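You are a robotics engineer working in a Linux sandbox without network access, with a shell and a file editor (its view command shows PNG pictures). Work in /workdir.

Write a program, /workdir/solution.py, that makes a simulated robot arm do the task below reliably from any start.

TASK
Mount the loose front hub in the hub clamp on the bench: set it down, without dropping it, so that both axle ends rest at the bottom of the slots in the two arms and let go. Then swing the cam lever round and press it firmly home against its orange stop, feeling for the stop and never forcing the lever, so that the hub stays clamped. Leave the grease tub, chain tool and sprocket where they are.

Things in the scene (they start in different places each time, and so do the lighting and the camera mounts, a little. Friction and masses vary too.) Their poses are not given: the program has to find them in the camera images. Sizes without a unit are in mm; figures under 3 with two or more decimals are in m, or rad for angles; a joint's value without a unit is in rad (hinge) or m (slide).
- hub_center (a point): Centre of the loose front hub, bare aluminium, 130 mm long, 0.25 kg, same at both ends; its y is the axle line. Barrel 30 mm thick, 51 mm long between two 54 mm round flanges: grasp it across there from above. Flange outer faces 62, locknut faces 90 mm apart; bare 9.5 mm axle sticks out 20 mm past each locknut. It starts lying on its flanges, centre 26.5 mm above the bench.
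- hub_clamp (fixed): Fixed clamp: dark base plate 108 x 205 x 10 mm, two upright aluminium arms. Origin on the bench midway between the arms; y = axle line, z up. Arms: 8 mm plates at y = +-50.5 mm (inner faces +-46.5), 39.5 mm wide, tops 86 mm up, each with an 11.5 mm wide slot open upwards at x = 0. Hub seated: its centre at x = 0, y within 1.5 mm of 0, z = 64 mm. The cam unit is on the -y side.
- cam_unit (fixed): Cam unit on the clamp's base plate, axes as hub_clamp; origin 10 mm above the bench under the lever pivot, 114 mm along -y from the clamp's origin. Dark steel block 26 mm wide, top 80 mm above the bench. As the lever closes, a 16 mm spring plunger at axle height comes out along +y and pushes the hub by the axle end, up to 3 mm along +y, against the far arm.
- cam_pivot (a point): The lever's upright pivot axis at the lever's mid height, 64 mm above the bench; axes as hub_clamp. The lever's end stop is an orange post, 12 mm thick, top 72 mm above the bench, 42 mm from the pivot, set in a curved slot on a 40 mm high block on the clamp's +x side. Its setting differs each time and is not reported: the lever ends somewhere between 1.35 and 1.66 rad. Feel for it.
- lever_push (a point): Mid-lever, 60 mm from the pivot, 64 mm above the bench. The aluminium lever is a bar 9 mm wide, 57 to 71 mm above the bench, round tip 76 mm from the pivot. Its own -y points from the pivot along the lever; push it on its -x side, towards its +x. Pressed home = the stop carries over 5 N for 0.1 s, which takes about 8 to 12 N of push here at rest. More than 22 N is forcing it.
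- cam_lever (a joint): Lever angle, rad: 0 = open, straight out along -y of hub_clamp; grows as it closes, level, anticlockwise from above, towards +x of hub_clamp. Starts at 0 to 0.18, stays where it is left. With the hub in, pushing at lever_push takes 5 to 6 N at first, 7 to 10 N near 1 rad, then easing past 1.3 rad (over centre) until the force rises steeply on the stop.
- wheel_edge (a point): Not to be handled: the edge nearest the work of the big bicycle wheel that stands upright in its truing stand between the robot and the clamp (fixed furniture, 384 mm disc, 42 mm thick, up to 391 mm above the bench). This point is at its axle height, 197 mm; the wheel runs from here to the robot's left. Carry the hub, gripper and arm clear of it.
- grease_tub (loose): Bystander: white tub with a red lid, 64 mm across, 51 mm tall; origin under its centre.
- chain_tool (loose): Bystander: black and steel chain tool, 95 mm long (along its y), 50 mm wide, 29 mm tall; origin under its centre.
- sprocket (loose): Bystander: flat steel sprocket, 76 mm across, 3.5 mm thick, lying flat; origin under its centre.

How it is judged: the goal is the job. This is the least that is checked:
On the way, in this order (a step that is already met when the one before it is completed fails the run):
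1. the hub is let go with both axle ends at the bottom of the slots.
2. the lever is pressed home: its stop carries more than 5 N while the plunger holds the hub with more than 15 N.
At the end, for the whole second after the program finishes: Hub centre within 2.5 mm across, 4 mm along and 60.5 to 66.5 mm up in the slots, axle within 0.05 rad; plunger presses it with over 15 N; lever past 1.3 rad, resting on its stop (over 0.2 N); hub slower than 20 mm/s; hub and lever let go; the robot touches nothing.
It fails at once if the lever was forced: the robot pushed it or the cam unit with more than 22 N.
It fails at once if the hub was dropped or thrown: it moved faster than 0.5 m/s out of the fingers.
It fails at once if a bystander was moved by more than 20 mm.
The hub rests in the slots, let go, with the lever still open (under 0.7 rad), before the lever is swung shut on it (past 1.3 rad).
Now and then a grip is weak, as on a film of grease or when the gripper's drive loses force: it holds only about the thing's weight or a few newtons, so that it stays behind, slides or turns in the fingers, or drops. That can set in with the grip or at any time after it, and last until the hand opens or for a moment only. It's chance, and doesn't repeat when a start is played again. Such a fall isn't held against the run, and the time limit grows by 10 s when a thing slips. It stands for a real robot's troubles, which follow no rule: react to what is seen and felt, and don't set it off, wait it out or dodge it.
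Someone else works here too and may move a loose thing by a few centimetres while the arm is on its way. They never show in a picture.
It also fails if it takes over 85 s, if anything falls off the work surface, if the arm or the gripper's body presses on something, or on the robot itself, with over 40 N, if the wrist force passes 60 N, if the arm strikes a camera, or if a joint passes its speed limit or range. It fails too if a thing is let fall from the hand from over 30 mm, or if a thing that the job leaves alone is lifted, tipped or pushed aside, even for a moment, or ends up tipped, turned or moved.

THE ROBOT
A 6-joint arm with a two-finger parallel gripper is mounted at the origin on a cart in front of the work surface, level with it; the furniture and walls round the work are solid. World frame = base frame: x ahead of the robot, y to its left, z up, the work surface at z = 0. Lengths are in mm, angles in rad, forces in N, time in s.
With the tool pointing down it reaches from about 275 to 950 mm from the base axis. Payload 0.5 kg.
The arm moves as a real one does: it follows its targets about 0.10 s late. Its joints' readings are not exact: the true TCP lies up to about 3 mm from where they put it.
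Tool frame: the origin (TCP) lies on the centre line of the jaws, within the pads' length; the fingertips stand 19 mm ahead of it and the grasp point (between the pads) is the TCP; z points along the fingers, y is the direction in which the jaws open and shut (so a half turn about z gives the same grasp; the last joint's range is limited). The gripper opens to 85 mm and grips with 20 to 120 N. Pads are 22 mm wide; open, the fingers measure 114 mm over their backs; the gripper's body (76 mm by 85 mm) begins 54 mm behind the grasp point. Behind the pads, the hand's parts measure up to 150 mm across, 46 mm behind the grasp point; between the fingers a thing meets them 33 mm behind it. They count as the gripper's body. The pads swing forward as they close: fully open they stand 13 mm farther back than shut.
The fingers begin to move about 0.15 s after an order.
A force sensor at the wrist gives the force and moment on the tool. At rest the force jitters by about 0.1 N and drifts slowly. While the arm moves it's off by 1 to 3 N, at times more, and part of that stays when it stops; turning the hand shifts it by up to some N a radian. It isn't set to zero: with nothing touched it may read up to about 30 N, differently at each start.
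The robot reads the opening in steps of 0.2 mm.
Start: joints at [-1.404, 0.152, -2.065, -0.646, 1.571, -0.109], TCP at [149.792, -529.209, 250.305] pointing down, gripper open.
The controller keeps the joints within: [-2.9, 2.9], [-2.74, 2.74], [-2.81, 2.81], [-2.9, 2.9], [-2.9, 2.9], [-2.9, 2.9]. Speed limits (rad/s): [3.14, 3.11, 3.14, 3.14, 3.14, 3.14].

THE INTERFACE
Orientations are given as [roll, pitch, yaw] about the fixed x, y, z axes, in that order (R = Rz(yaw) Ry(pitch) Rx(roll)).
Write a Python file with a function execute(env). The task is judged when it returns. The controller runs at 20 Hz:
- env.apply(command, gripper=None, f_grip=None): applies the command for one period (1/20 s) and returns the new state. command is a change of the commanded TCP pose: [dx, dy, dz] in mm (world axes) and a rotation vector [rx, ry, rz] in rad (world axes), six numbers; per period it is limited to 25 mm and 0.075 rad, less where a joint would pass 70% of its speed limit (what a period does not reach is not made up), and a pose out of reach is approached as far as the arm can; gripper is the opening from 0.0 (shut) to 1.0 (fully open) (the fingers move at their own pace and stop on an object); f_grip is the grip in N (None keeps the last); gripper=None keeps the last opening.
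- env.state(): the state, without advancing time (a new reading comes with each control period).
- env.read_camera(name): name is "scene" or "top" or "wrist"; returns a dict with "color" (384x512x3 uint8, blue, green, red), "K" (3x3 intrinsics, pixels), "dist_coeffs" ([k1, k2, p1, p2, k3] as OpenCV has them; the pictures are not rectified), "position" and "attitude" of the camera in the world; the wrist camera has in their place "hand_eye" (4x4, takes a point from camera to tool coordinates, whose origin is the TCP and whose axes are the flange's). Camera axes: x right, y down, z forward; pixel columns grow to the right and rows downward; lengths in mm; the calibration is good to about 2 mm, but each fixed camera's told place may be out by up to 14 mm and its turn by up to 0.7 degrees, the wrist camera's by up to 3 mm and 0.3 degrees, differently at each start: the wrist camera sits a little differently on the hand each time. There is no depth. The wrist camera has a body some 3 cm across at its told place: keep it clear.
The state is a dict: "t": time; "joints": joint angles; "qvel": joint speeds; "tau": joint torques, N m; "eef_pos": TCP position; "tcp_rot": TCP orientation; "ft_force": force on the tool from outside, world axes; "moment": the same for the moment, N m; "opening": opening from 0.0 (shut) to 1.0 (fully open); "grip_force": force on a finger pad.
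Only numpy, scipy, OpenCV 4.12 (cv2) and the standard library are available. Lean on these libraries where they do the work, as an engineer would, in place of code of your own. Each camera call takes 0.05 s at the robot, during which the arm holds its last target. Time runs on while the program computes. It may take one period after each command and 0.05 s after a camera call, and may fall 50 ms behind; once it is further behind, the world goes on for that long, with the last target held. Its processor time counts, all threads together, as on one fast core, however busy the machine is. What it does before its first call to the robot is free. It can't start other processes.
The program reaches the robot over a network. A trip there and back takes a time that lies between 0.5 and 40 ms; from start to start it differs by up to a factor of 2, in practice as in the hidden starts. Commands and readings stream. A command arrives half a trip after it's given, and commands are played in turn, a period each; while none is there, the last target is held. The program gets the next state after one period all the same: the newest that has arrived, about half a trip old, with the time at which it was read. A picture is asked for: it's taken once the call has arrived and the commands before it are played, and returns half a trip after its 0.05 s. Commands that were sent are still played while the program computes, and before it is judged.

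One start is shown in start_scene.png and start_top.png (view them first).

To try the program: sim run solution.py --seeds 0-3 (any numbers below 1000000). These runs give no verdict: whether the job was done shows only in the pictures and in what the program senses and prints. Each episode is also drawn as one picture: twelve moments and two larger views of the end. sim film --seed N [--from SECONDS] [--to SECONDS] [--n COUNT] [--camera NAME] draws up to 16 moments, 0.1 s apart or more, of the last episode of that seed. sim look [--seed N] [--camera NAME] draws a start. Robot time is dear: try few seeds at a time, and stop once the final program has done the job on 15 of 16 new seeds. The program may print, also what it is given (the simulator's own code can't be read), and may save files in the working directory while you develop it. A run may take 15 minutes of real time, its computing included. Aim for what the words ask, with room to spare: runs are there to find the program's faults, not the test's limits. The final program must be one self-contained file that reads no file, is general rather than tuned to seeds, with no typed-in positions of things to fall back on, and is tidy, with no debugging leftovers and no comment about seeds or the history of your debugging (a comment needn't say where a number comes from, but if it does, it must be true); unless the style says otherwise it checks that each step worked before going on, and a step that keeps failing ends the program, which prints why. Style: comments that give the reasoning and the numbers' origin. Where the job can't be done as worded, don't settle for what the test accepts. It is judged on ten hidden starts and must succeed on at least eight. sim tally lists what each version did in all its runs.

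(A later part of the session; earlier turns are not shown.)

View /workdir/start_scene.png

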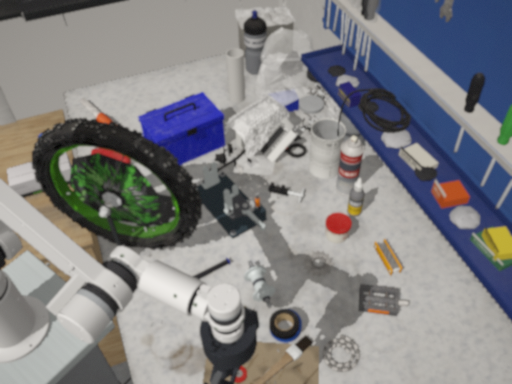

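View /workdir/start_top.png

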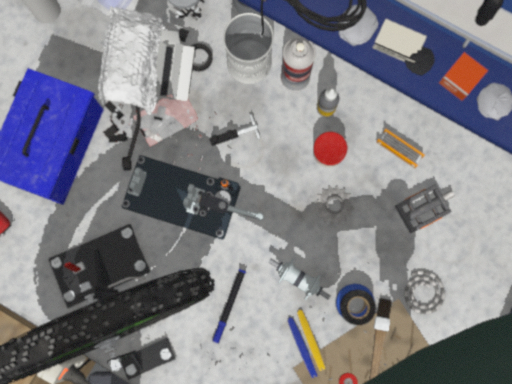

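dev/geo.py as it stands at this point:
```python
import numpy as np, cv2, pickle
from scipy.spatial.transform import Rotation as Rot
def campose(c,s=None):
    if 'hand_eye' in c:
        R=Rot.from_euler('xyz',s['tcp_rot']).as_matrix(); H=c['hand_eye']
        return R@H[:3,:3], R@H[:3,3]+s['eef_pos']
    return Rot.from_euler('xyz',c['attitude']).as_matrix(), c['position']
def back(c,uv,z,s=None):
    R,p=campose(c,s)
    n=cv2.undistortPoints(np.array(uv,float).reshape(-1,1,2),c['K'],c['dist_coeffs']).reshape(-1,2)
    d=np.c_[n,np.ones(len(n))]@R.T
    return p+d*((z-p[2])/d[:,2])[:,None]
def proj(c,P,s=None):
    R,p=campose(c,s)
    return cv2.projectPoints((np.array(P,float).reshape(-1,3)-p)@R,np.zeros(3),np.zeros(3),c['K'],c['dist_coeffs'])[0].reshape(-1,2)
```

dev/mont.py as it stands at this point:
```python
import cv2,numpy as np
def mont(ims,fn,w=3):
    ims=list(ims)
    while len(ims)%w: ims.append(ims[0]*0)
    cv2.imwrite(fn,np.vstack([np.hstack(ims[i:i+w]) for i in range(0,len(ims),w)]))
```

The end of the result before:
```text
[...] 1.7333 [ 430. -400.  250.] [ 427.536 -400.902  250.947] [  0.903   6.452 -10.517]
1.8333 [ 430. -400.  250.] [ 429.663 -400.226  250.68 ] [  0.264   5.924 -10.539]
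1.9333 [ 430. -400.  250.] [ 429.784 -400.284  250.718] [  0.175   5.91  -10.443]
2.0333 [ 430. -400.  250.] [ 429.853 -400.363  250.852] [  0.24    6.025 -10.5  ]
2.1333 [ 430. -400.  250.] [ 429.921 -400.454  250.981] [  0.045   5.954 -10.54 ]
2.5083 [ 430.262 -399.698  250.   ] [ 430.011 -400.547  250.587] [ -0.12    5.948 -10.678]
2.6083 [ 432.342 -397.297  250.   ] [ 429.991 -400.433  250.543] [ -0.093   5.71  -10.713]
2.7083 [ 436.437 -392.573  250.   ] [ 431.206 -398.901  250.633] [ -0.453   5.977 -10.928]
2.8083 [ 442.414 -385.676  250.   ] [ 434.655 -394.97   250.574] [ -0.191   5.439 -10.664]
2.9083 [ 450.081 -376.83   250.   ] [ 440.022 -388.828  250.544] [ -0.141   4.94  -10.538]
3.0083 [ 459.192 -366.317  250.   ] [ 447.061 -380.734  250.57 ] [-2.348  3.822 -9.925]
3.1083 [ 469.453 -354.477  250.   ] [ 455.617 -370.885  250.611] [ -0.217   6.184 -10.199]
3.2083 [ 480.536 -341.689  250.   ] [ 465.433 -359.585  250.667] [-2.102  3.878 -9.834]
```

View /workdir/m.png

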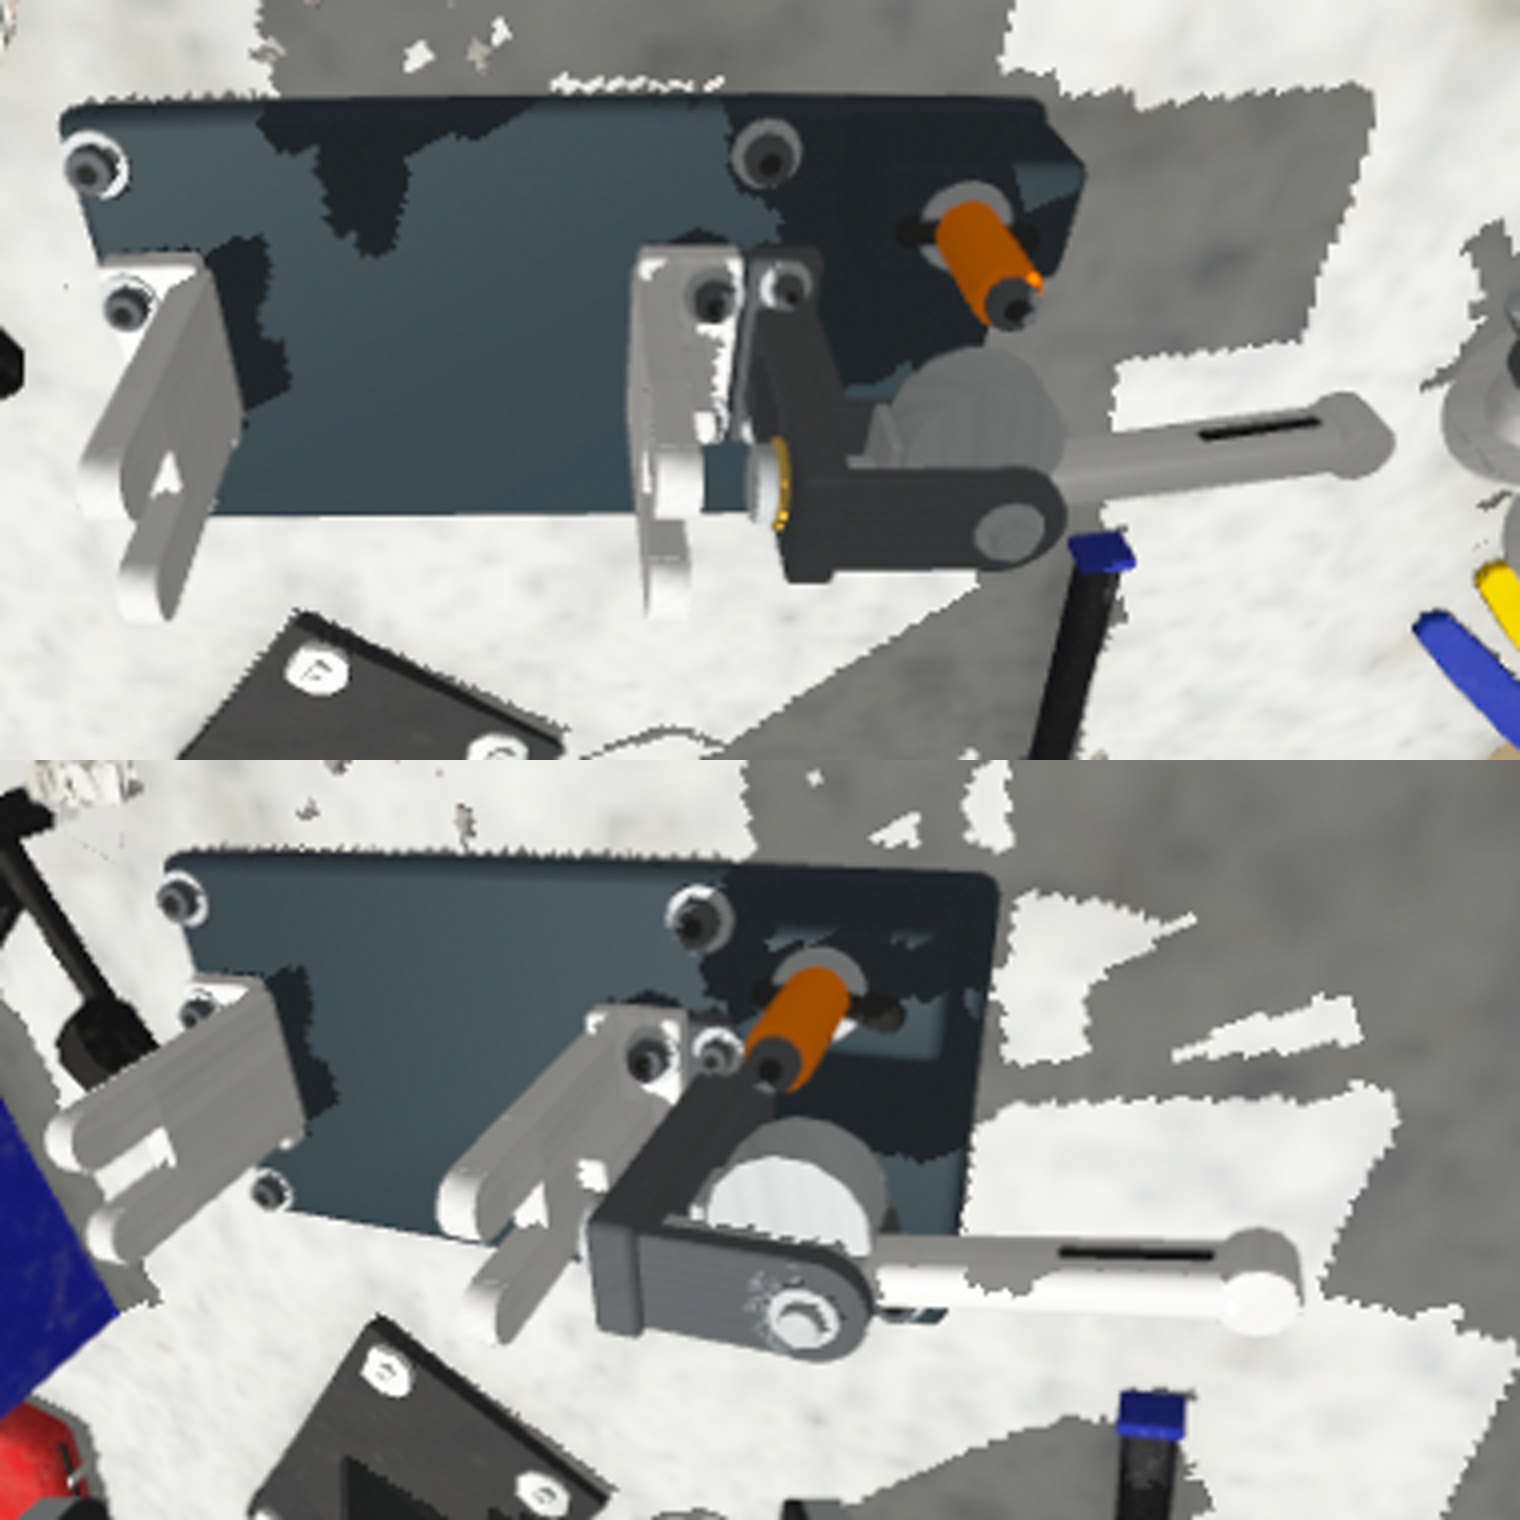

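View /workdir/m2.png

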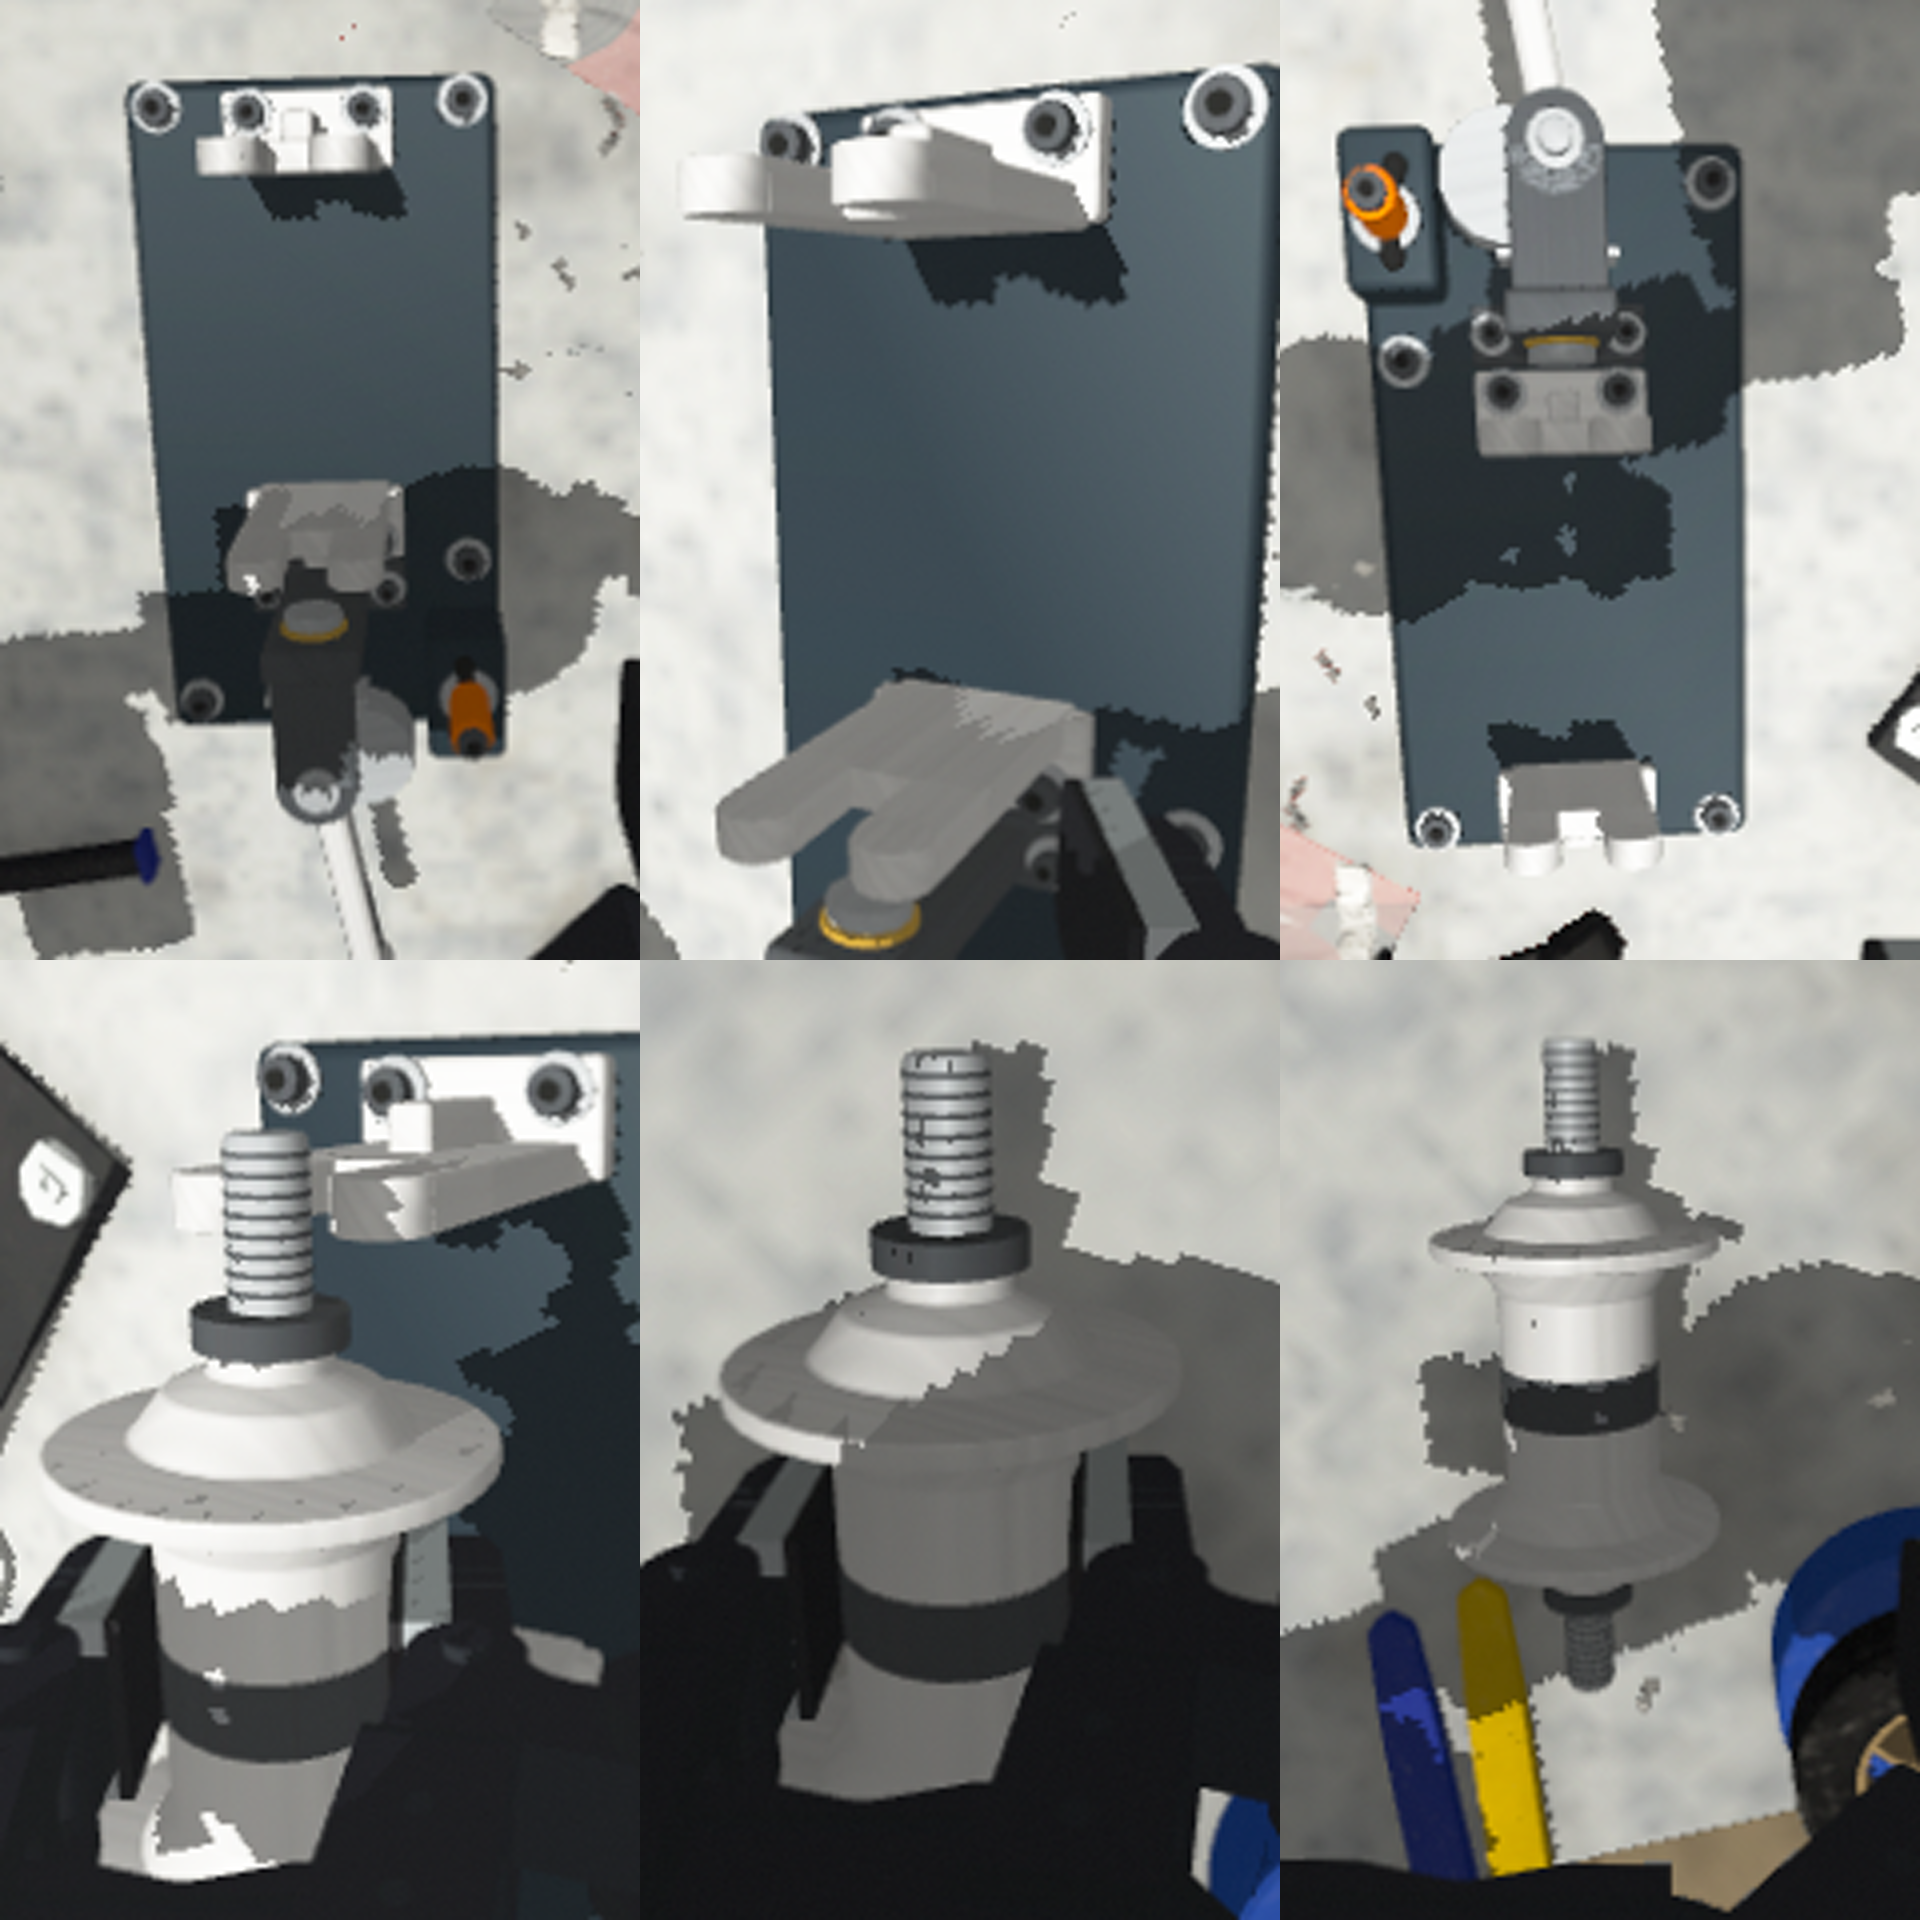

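```bash
cd /workdir; cat > dev/ba.py <<'E'
import sys; sys.path.insert(0,'dev')
from geo import *
from mont import mont
from scipy.optimize import least_squares
np.set_printoptions(precision=2,suppress=True,linewidth=150)
l,sh=pickle.load(open('data/survey0.pkl','rb'))
O={2:((150,70,0,0),dict(A=(150,107),B=(462,98),C=(468,562),D=(200,703),E=(246,111),F=(363,107))),
4:((200,40,640,0),dict(B=(1218,102),F=(1045,125),A=(778,143))),
7:((160,0,1280,0),dict(D=(1712,179),C=(1403,361),B=(1436,832),A=(1719,817),G=(1503,392),H=(1619,389))),
6:((120,40,0,0),dict(B=(87,175),C=(769,163),F=(124,312),G=(711,305))),
9:((110,50,0,760),dict(B=(175,903),C=(690,926),A=(264,1194),G=(643,1064),F=(191,1014))),
18:((150,90,0,960),dict(A=(281,1080),E=(382,1091),F=(549,1090)))}
def cam(i,x):
    c=dict(sh[i]['wrist']);D=np.eye(4);D[:3,:3]=Rot.from_rotvec(x[7:10]/1000).as_matrix();D[:3,3]=x[4:7];c['hand_eye']=c['hand_eye']@D;return c
def W(x,P): return Rot.from_euler('z',x[3]).apply(P)+x[:3]
def pts(x):
    a,b,z,z2=x[10:14];d=dict(E=(-a,b,z),F=(a,b,z),G=(a,-b,z),H=(-a,-b,z))
    for k,n in enumerate('ABCD'): d[n]=(x[14+2*k],x[15+2*k],z2)
    return d
def res(x):
    r=[];P=pts(x)
    for i,((x0,y0,ox,oy),o) in O.items():
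        for n,(u,v) in o.items():
            r+=list((proj(cam(i,x),W(x,P[n]),sh[i]['s'])[0]-[x0+(u-ox+.5)/4-.5,y0+(v-oy+.5)/4-.5])/0.3)
    return np.r_[r,x[2]/0.3,x[4:7]/2,x[7:10]/4]
o=least_squares(res,[580,-138,0,-.51,0,0,0,0,0,0,15,60,20,16,-40,60,50,60,50,-70,-40,-120]);x=o.x
print(x,x[3],o.fun*0.3,pts(x));np.save('data/ba.npy',x)
ims=[]
for i,x0,y0 in [(2,120,70),(7,120,0),(4,200,40),(6,120,40),(9,110,50),(5,180,100)]:
    im=cv2.resize(sh[i]['wrist']['color'][y0:y0+230,x0:x0+230],None,fx=3,fy=3,interpolation=cv2.INTER_CUBIC)
    def line(P,col):
        u=(proj(cam(i,x),W(x,np.array(P,float)),sh[i]['s'])-[x0,y0]+.5)*3-.5
        cv2.polylines(im,[np.int32(u*16)],False,col,1,cv2.LINE_AA,4)
    t=np.linspace(0,np.pi,9)
    for y in(-46.5,46.5,54.5,-54.5):
        line([(19.75,y,10)]+[(12.75+7*np.cos(a),y,79+7*np.sin(a)) for a in t]+[(5.75,y,59.25),(-5.75,y,59.25)]+[(-12.75+7*np.cos(a),y,79+7*np.sin(a)) for a in t]+[(-19.75,y,10)],(0,0,255))
    line([(np.cos(a)*5,-114+5*np.sin(a),80) for a in 2*t],(0,255,0))
    ims.append(im)
mont(ims,'m.png')
E
python3 dev/ba.py
```

View /workdir/m.png

```text
[ 569.91 -134.46   -0.     -0.5    -0.44   -1.35    0.39   -0.34    1.52    5.3    16.08   63.08   23.43   15.4   -43.93   65.37   43.51   65.66
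   43.83  -72.59  -43.53 -119.59] -0.4965868506124493 [ 0.59 -0.22 -0.14 -0.13 -0.12 -0.06 -0.03  0.01  0.09 -0.22 -0.02  0.07 -0.19  0.09  0.35 -0.06  0.44  0.26 -0.02  0.01 -0.26 -0.22  0.21 -0.12
 -0.28 -0.02 -0.05 -0.04  0.18  0.22  0.13 -0.49 -0.39 -0.12 -0.26 -0.09  0.36  0.06 -0.39  0.06  0.25  0.17  0.18  0.18 -0.22 -0.2   0.43  1.01
 -0.94 -0.22  0.06  0.02  0.09  0.08 -0.   -0.07 -0.2   0.06 -0.03  0.11  0.4 ] {'E': (np.float64(-16.08425530132237), np.float64(63.079009181862524), np.float64(23.42603788293179)), 'F': (np.float64(16.08425530132237), np.float64(63.079009181862524), np.float64(23.42603788293179)), 'G': (np.float64(16.08425530132237), np.float64(-63.079009181862524), np.float64(23.42603788293179)), 'H': (np.float64(-16.08425530132237), np.float64(-63.079009181862524), np.float64(23.42603788293179)), 'A': (np.float64(-43.927671238544846), np.float64(65.37281276705407), np.float64(15.3979408251858)), 'B': (np.float64(43.507379889611265), np.float64(65.66355633349993), np.float64(15.3979408251858)), 'C': (np.float64(43.832673473574204), np.float64(-72.59095378717716), np.float64(15.3979408251858)), 'D': (np.float64(-43.53408816616475), np.float64(-119.59050888655257), np.float64(15.3979408251858))}
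```

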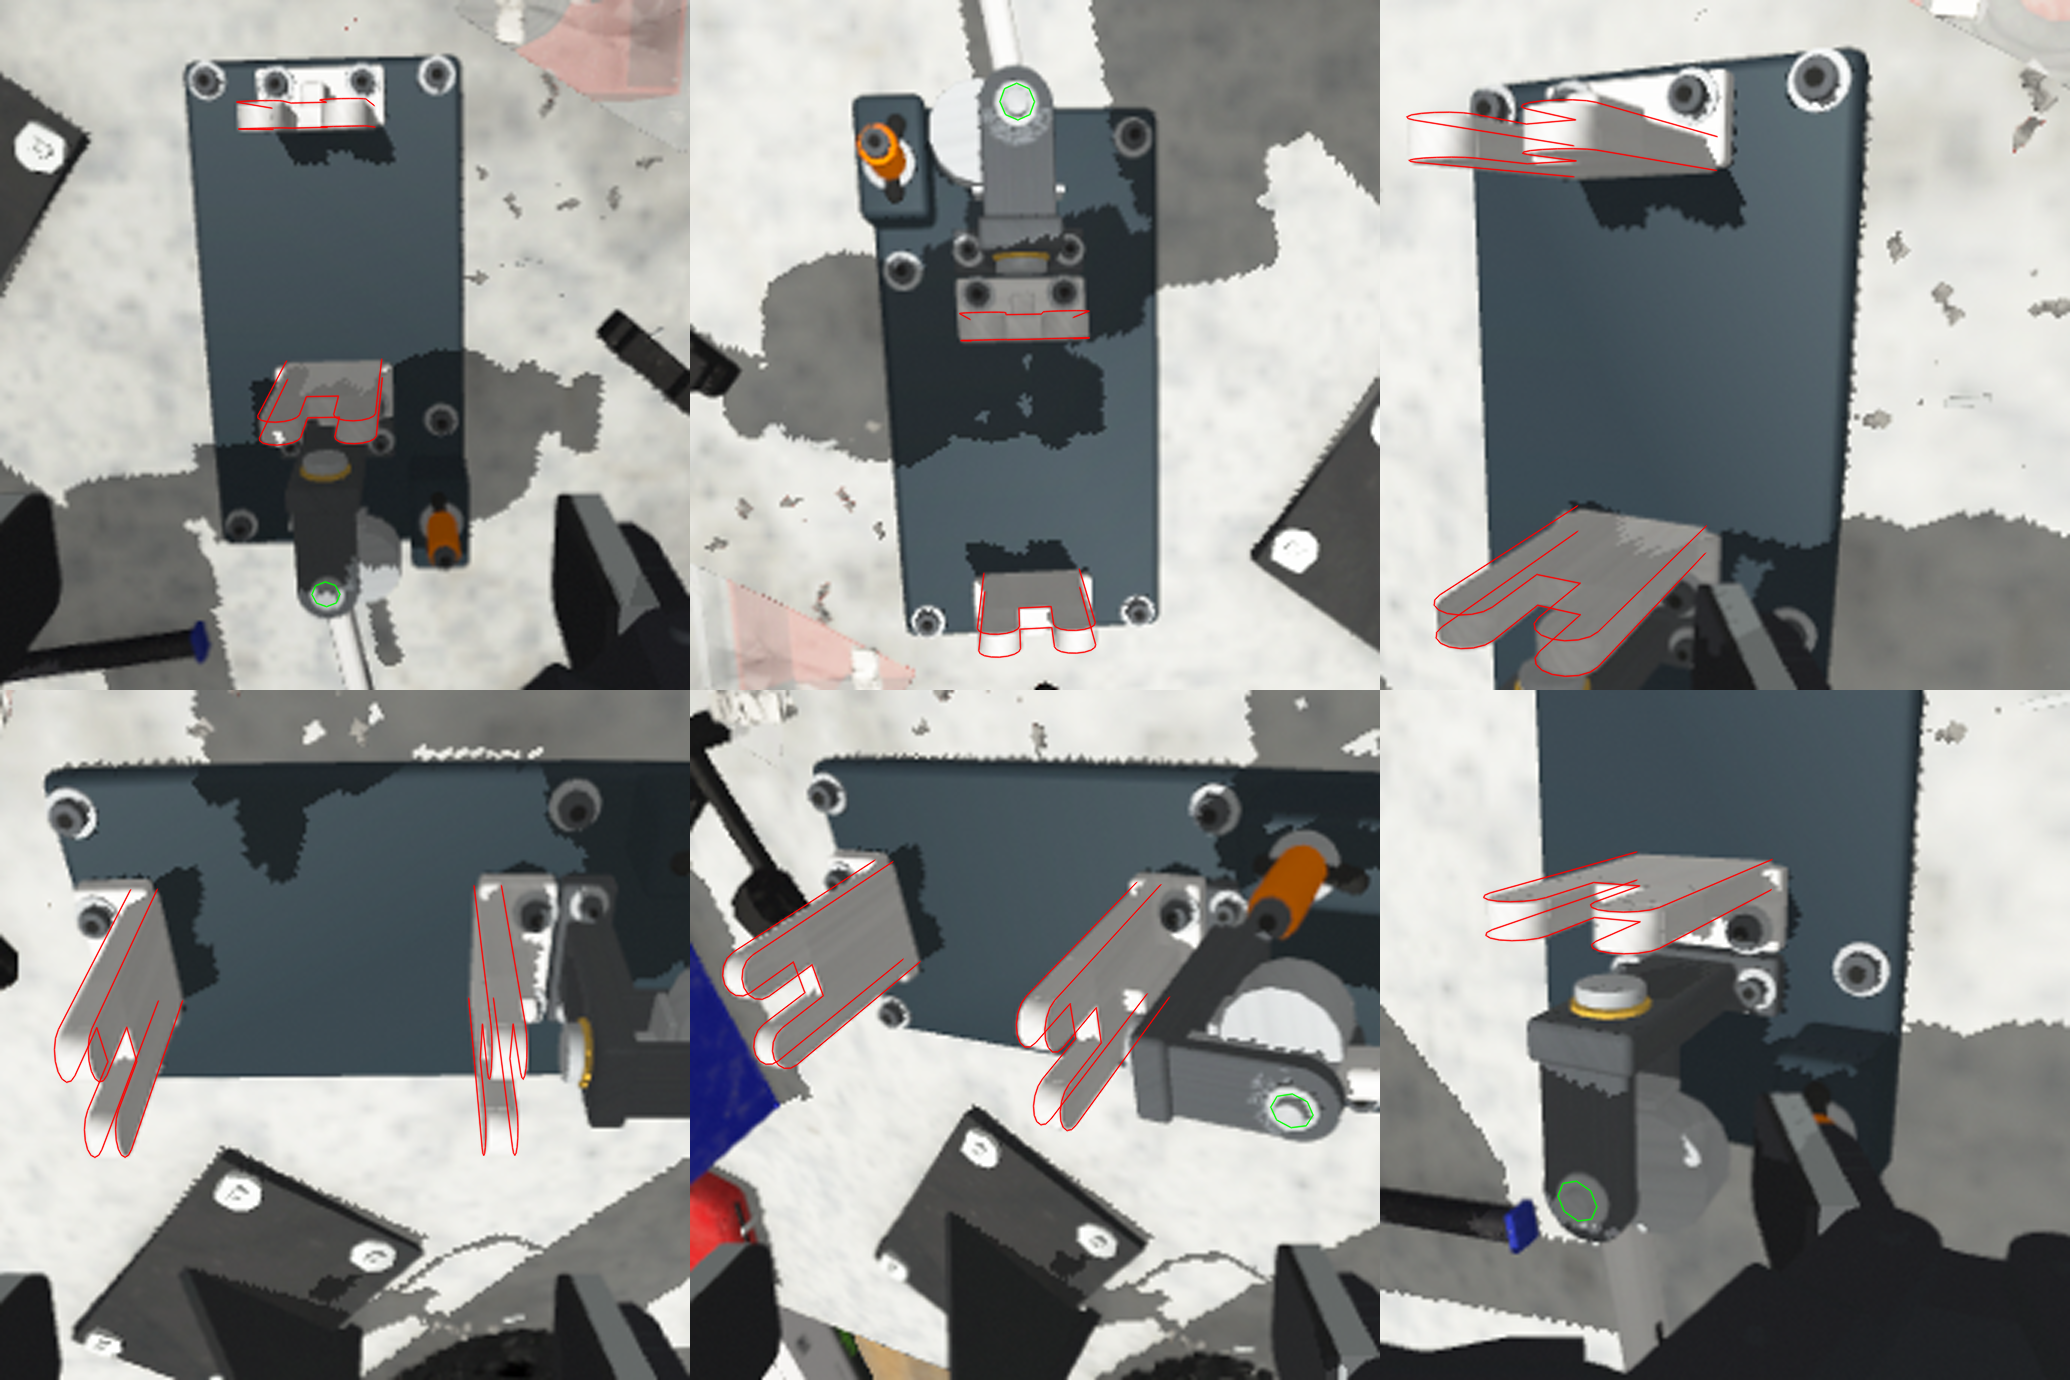

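```bash
cd /workdir; cat > dev/w.py <<'E'
import sys; sys.path.insert(0,'dev')
from geo import *
from mont import mont
np.set_printoptions(precision=1,suppress=True,linewidth=150)
l,sh=pickle.load(open('data/survey0.pkl','rb'))
x=np.load('data/ba.npy')
def frames(q):
    R1=Rot.from_euler('z',q[0]); R2=R1*Rot.from_euler('y',q[1]); R3=R2*Rot.from_euler('y',-q[2]); R4=R3*Rot.from_euler('y',q[3])
    e=np.array([0,0,259.58])+R2.apply([0,0,436.74]);w=e+R3.apply([0,0,409.65]);return e,w,R1,R3,R4
ims=[]
# views in the plane of joint 4, with a 20 mm grid in the arm's frame
for i,n in [(2,'top'),(18,'top'),(13,'top'),(2,'scene'),(18,'scene'),(13,'scene')]:
    c=sh[i][n];e,w,R1,R3,R4=frames(sh[i]['s']['joints'])
    u0=np.int32(proj(c,w)[0])-[90,90];u0=np.clip(u0,0,[332,204])
    im=cv2.resize(c['color'][u0[1]:u0[1]+180,u0[0]:u0[0]+180],None,fx=4,fy=4,interpolation=cv2.INTER_CUBIC)
    def line(P,col):
        u=(proj(c,np.array(P,float))-u0+.5)*4-.5
        cv2.polylines(im,[np.int32(u*16)],False,col,1,cv2.LINE_AA,4)
    t=np.linspace(0,2*np.pi,25)
    for y in(-90,0,80): line(w+R1.apply(np.c_[35*np.cos(t),y+0*t,35*np.sin(t)]),(0,0,255))
    for a in(-25,25):
        for b in (-15,15): line([w+R3.apply([a,b,0]),w+R3.apply([a,b,-300])],(0,255,0))
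    for z in(60,120,153.6): line(w+R4.apply(np.c_[28*np.cos(t),60+28*np.sin(t),z+0*t]),(255,0,0))
    d=np.array([-.36,.933,0]);nn=np.array([.933,.36,0])
    for k in(-21,21): line(np.array([412,-219,197])+192*d+k*nn+192*np.outer(np.cos(np.linspace(0,6.3,80)),d)+192*np.outer(np.sin(np.linspace(0,6.3,80)),[0,0,1]),(0,255,255))
    ims.append(im)
mont(ims,'m.png')
E
python3 dev/w.py
```

View /workdir/m.png

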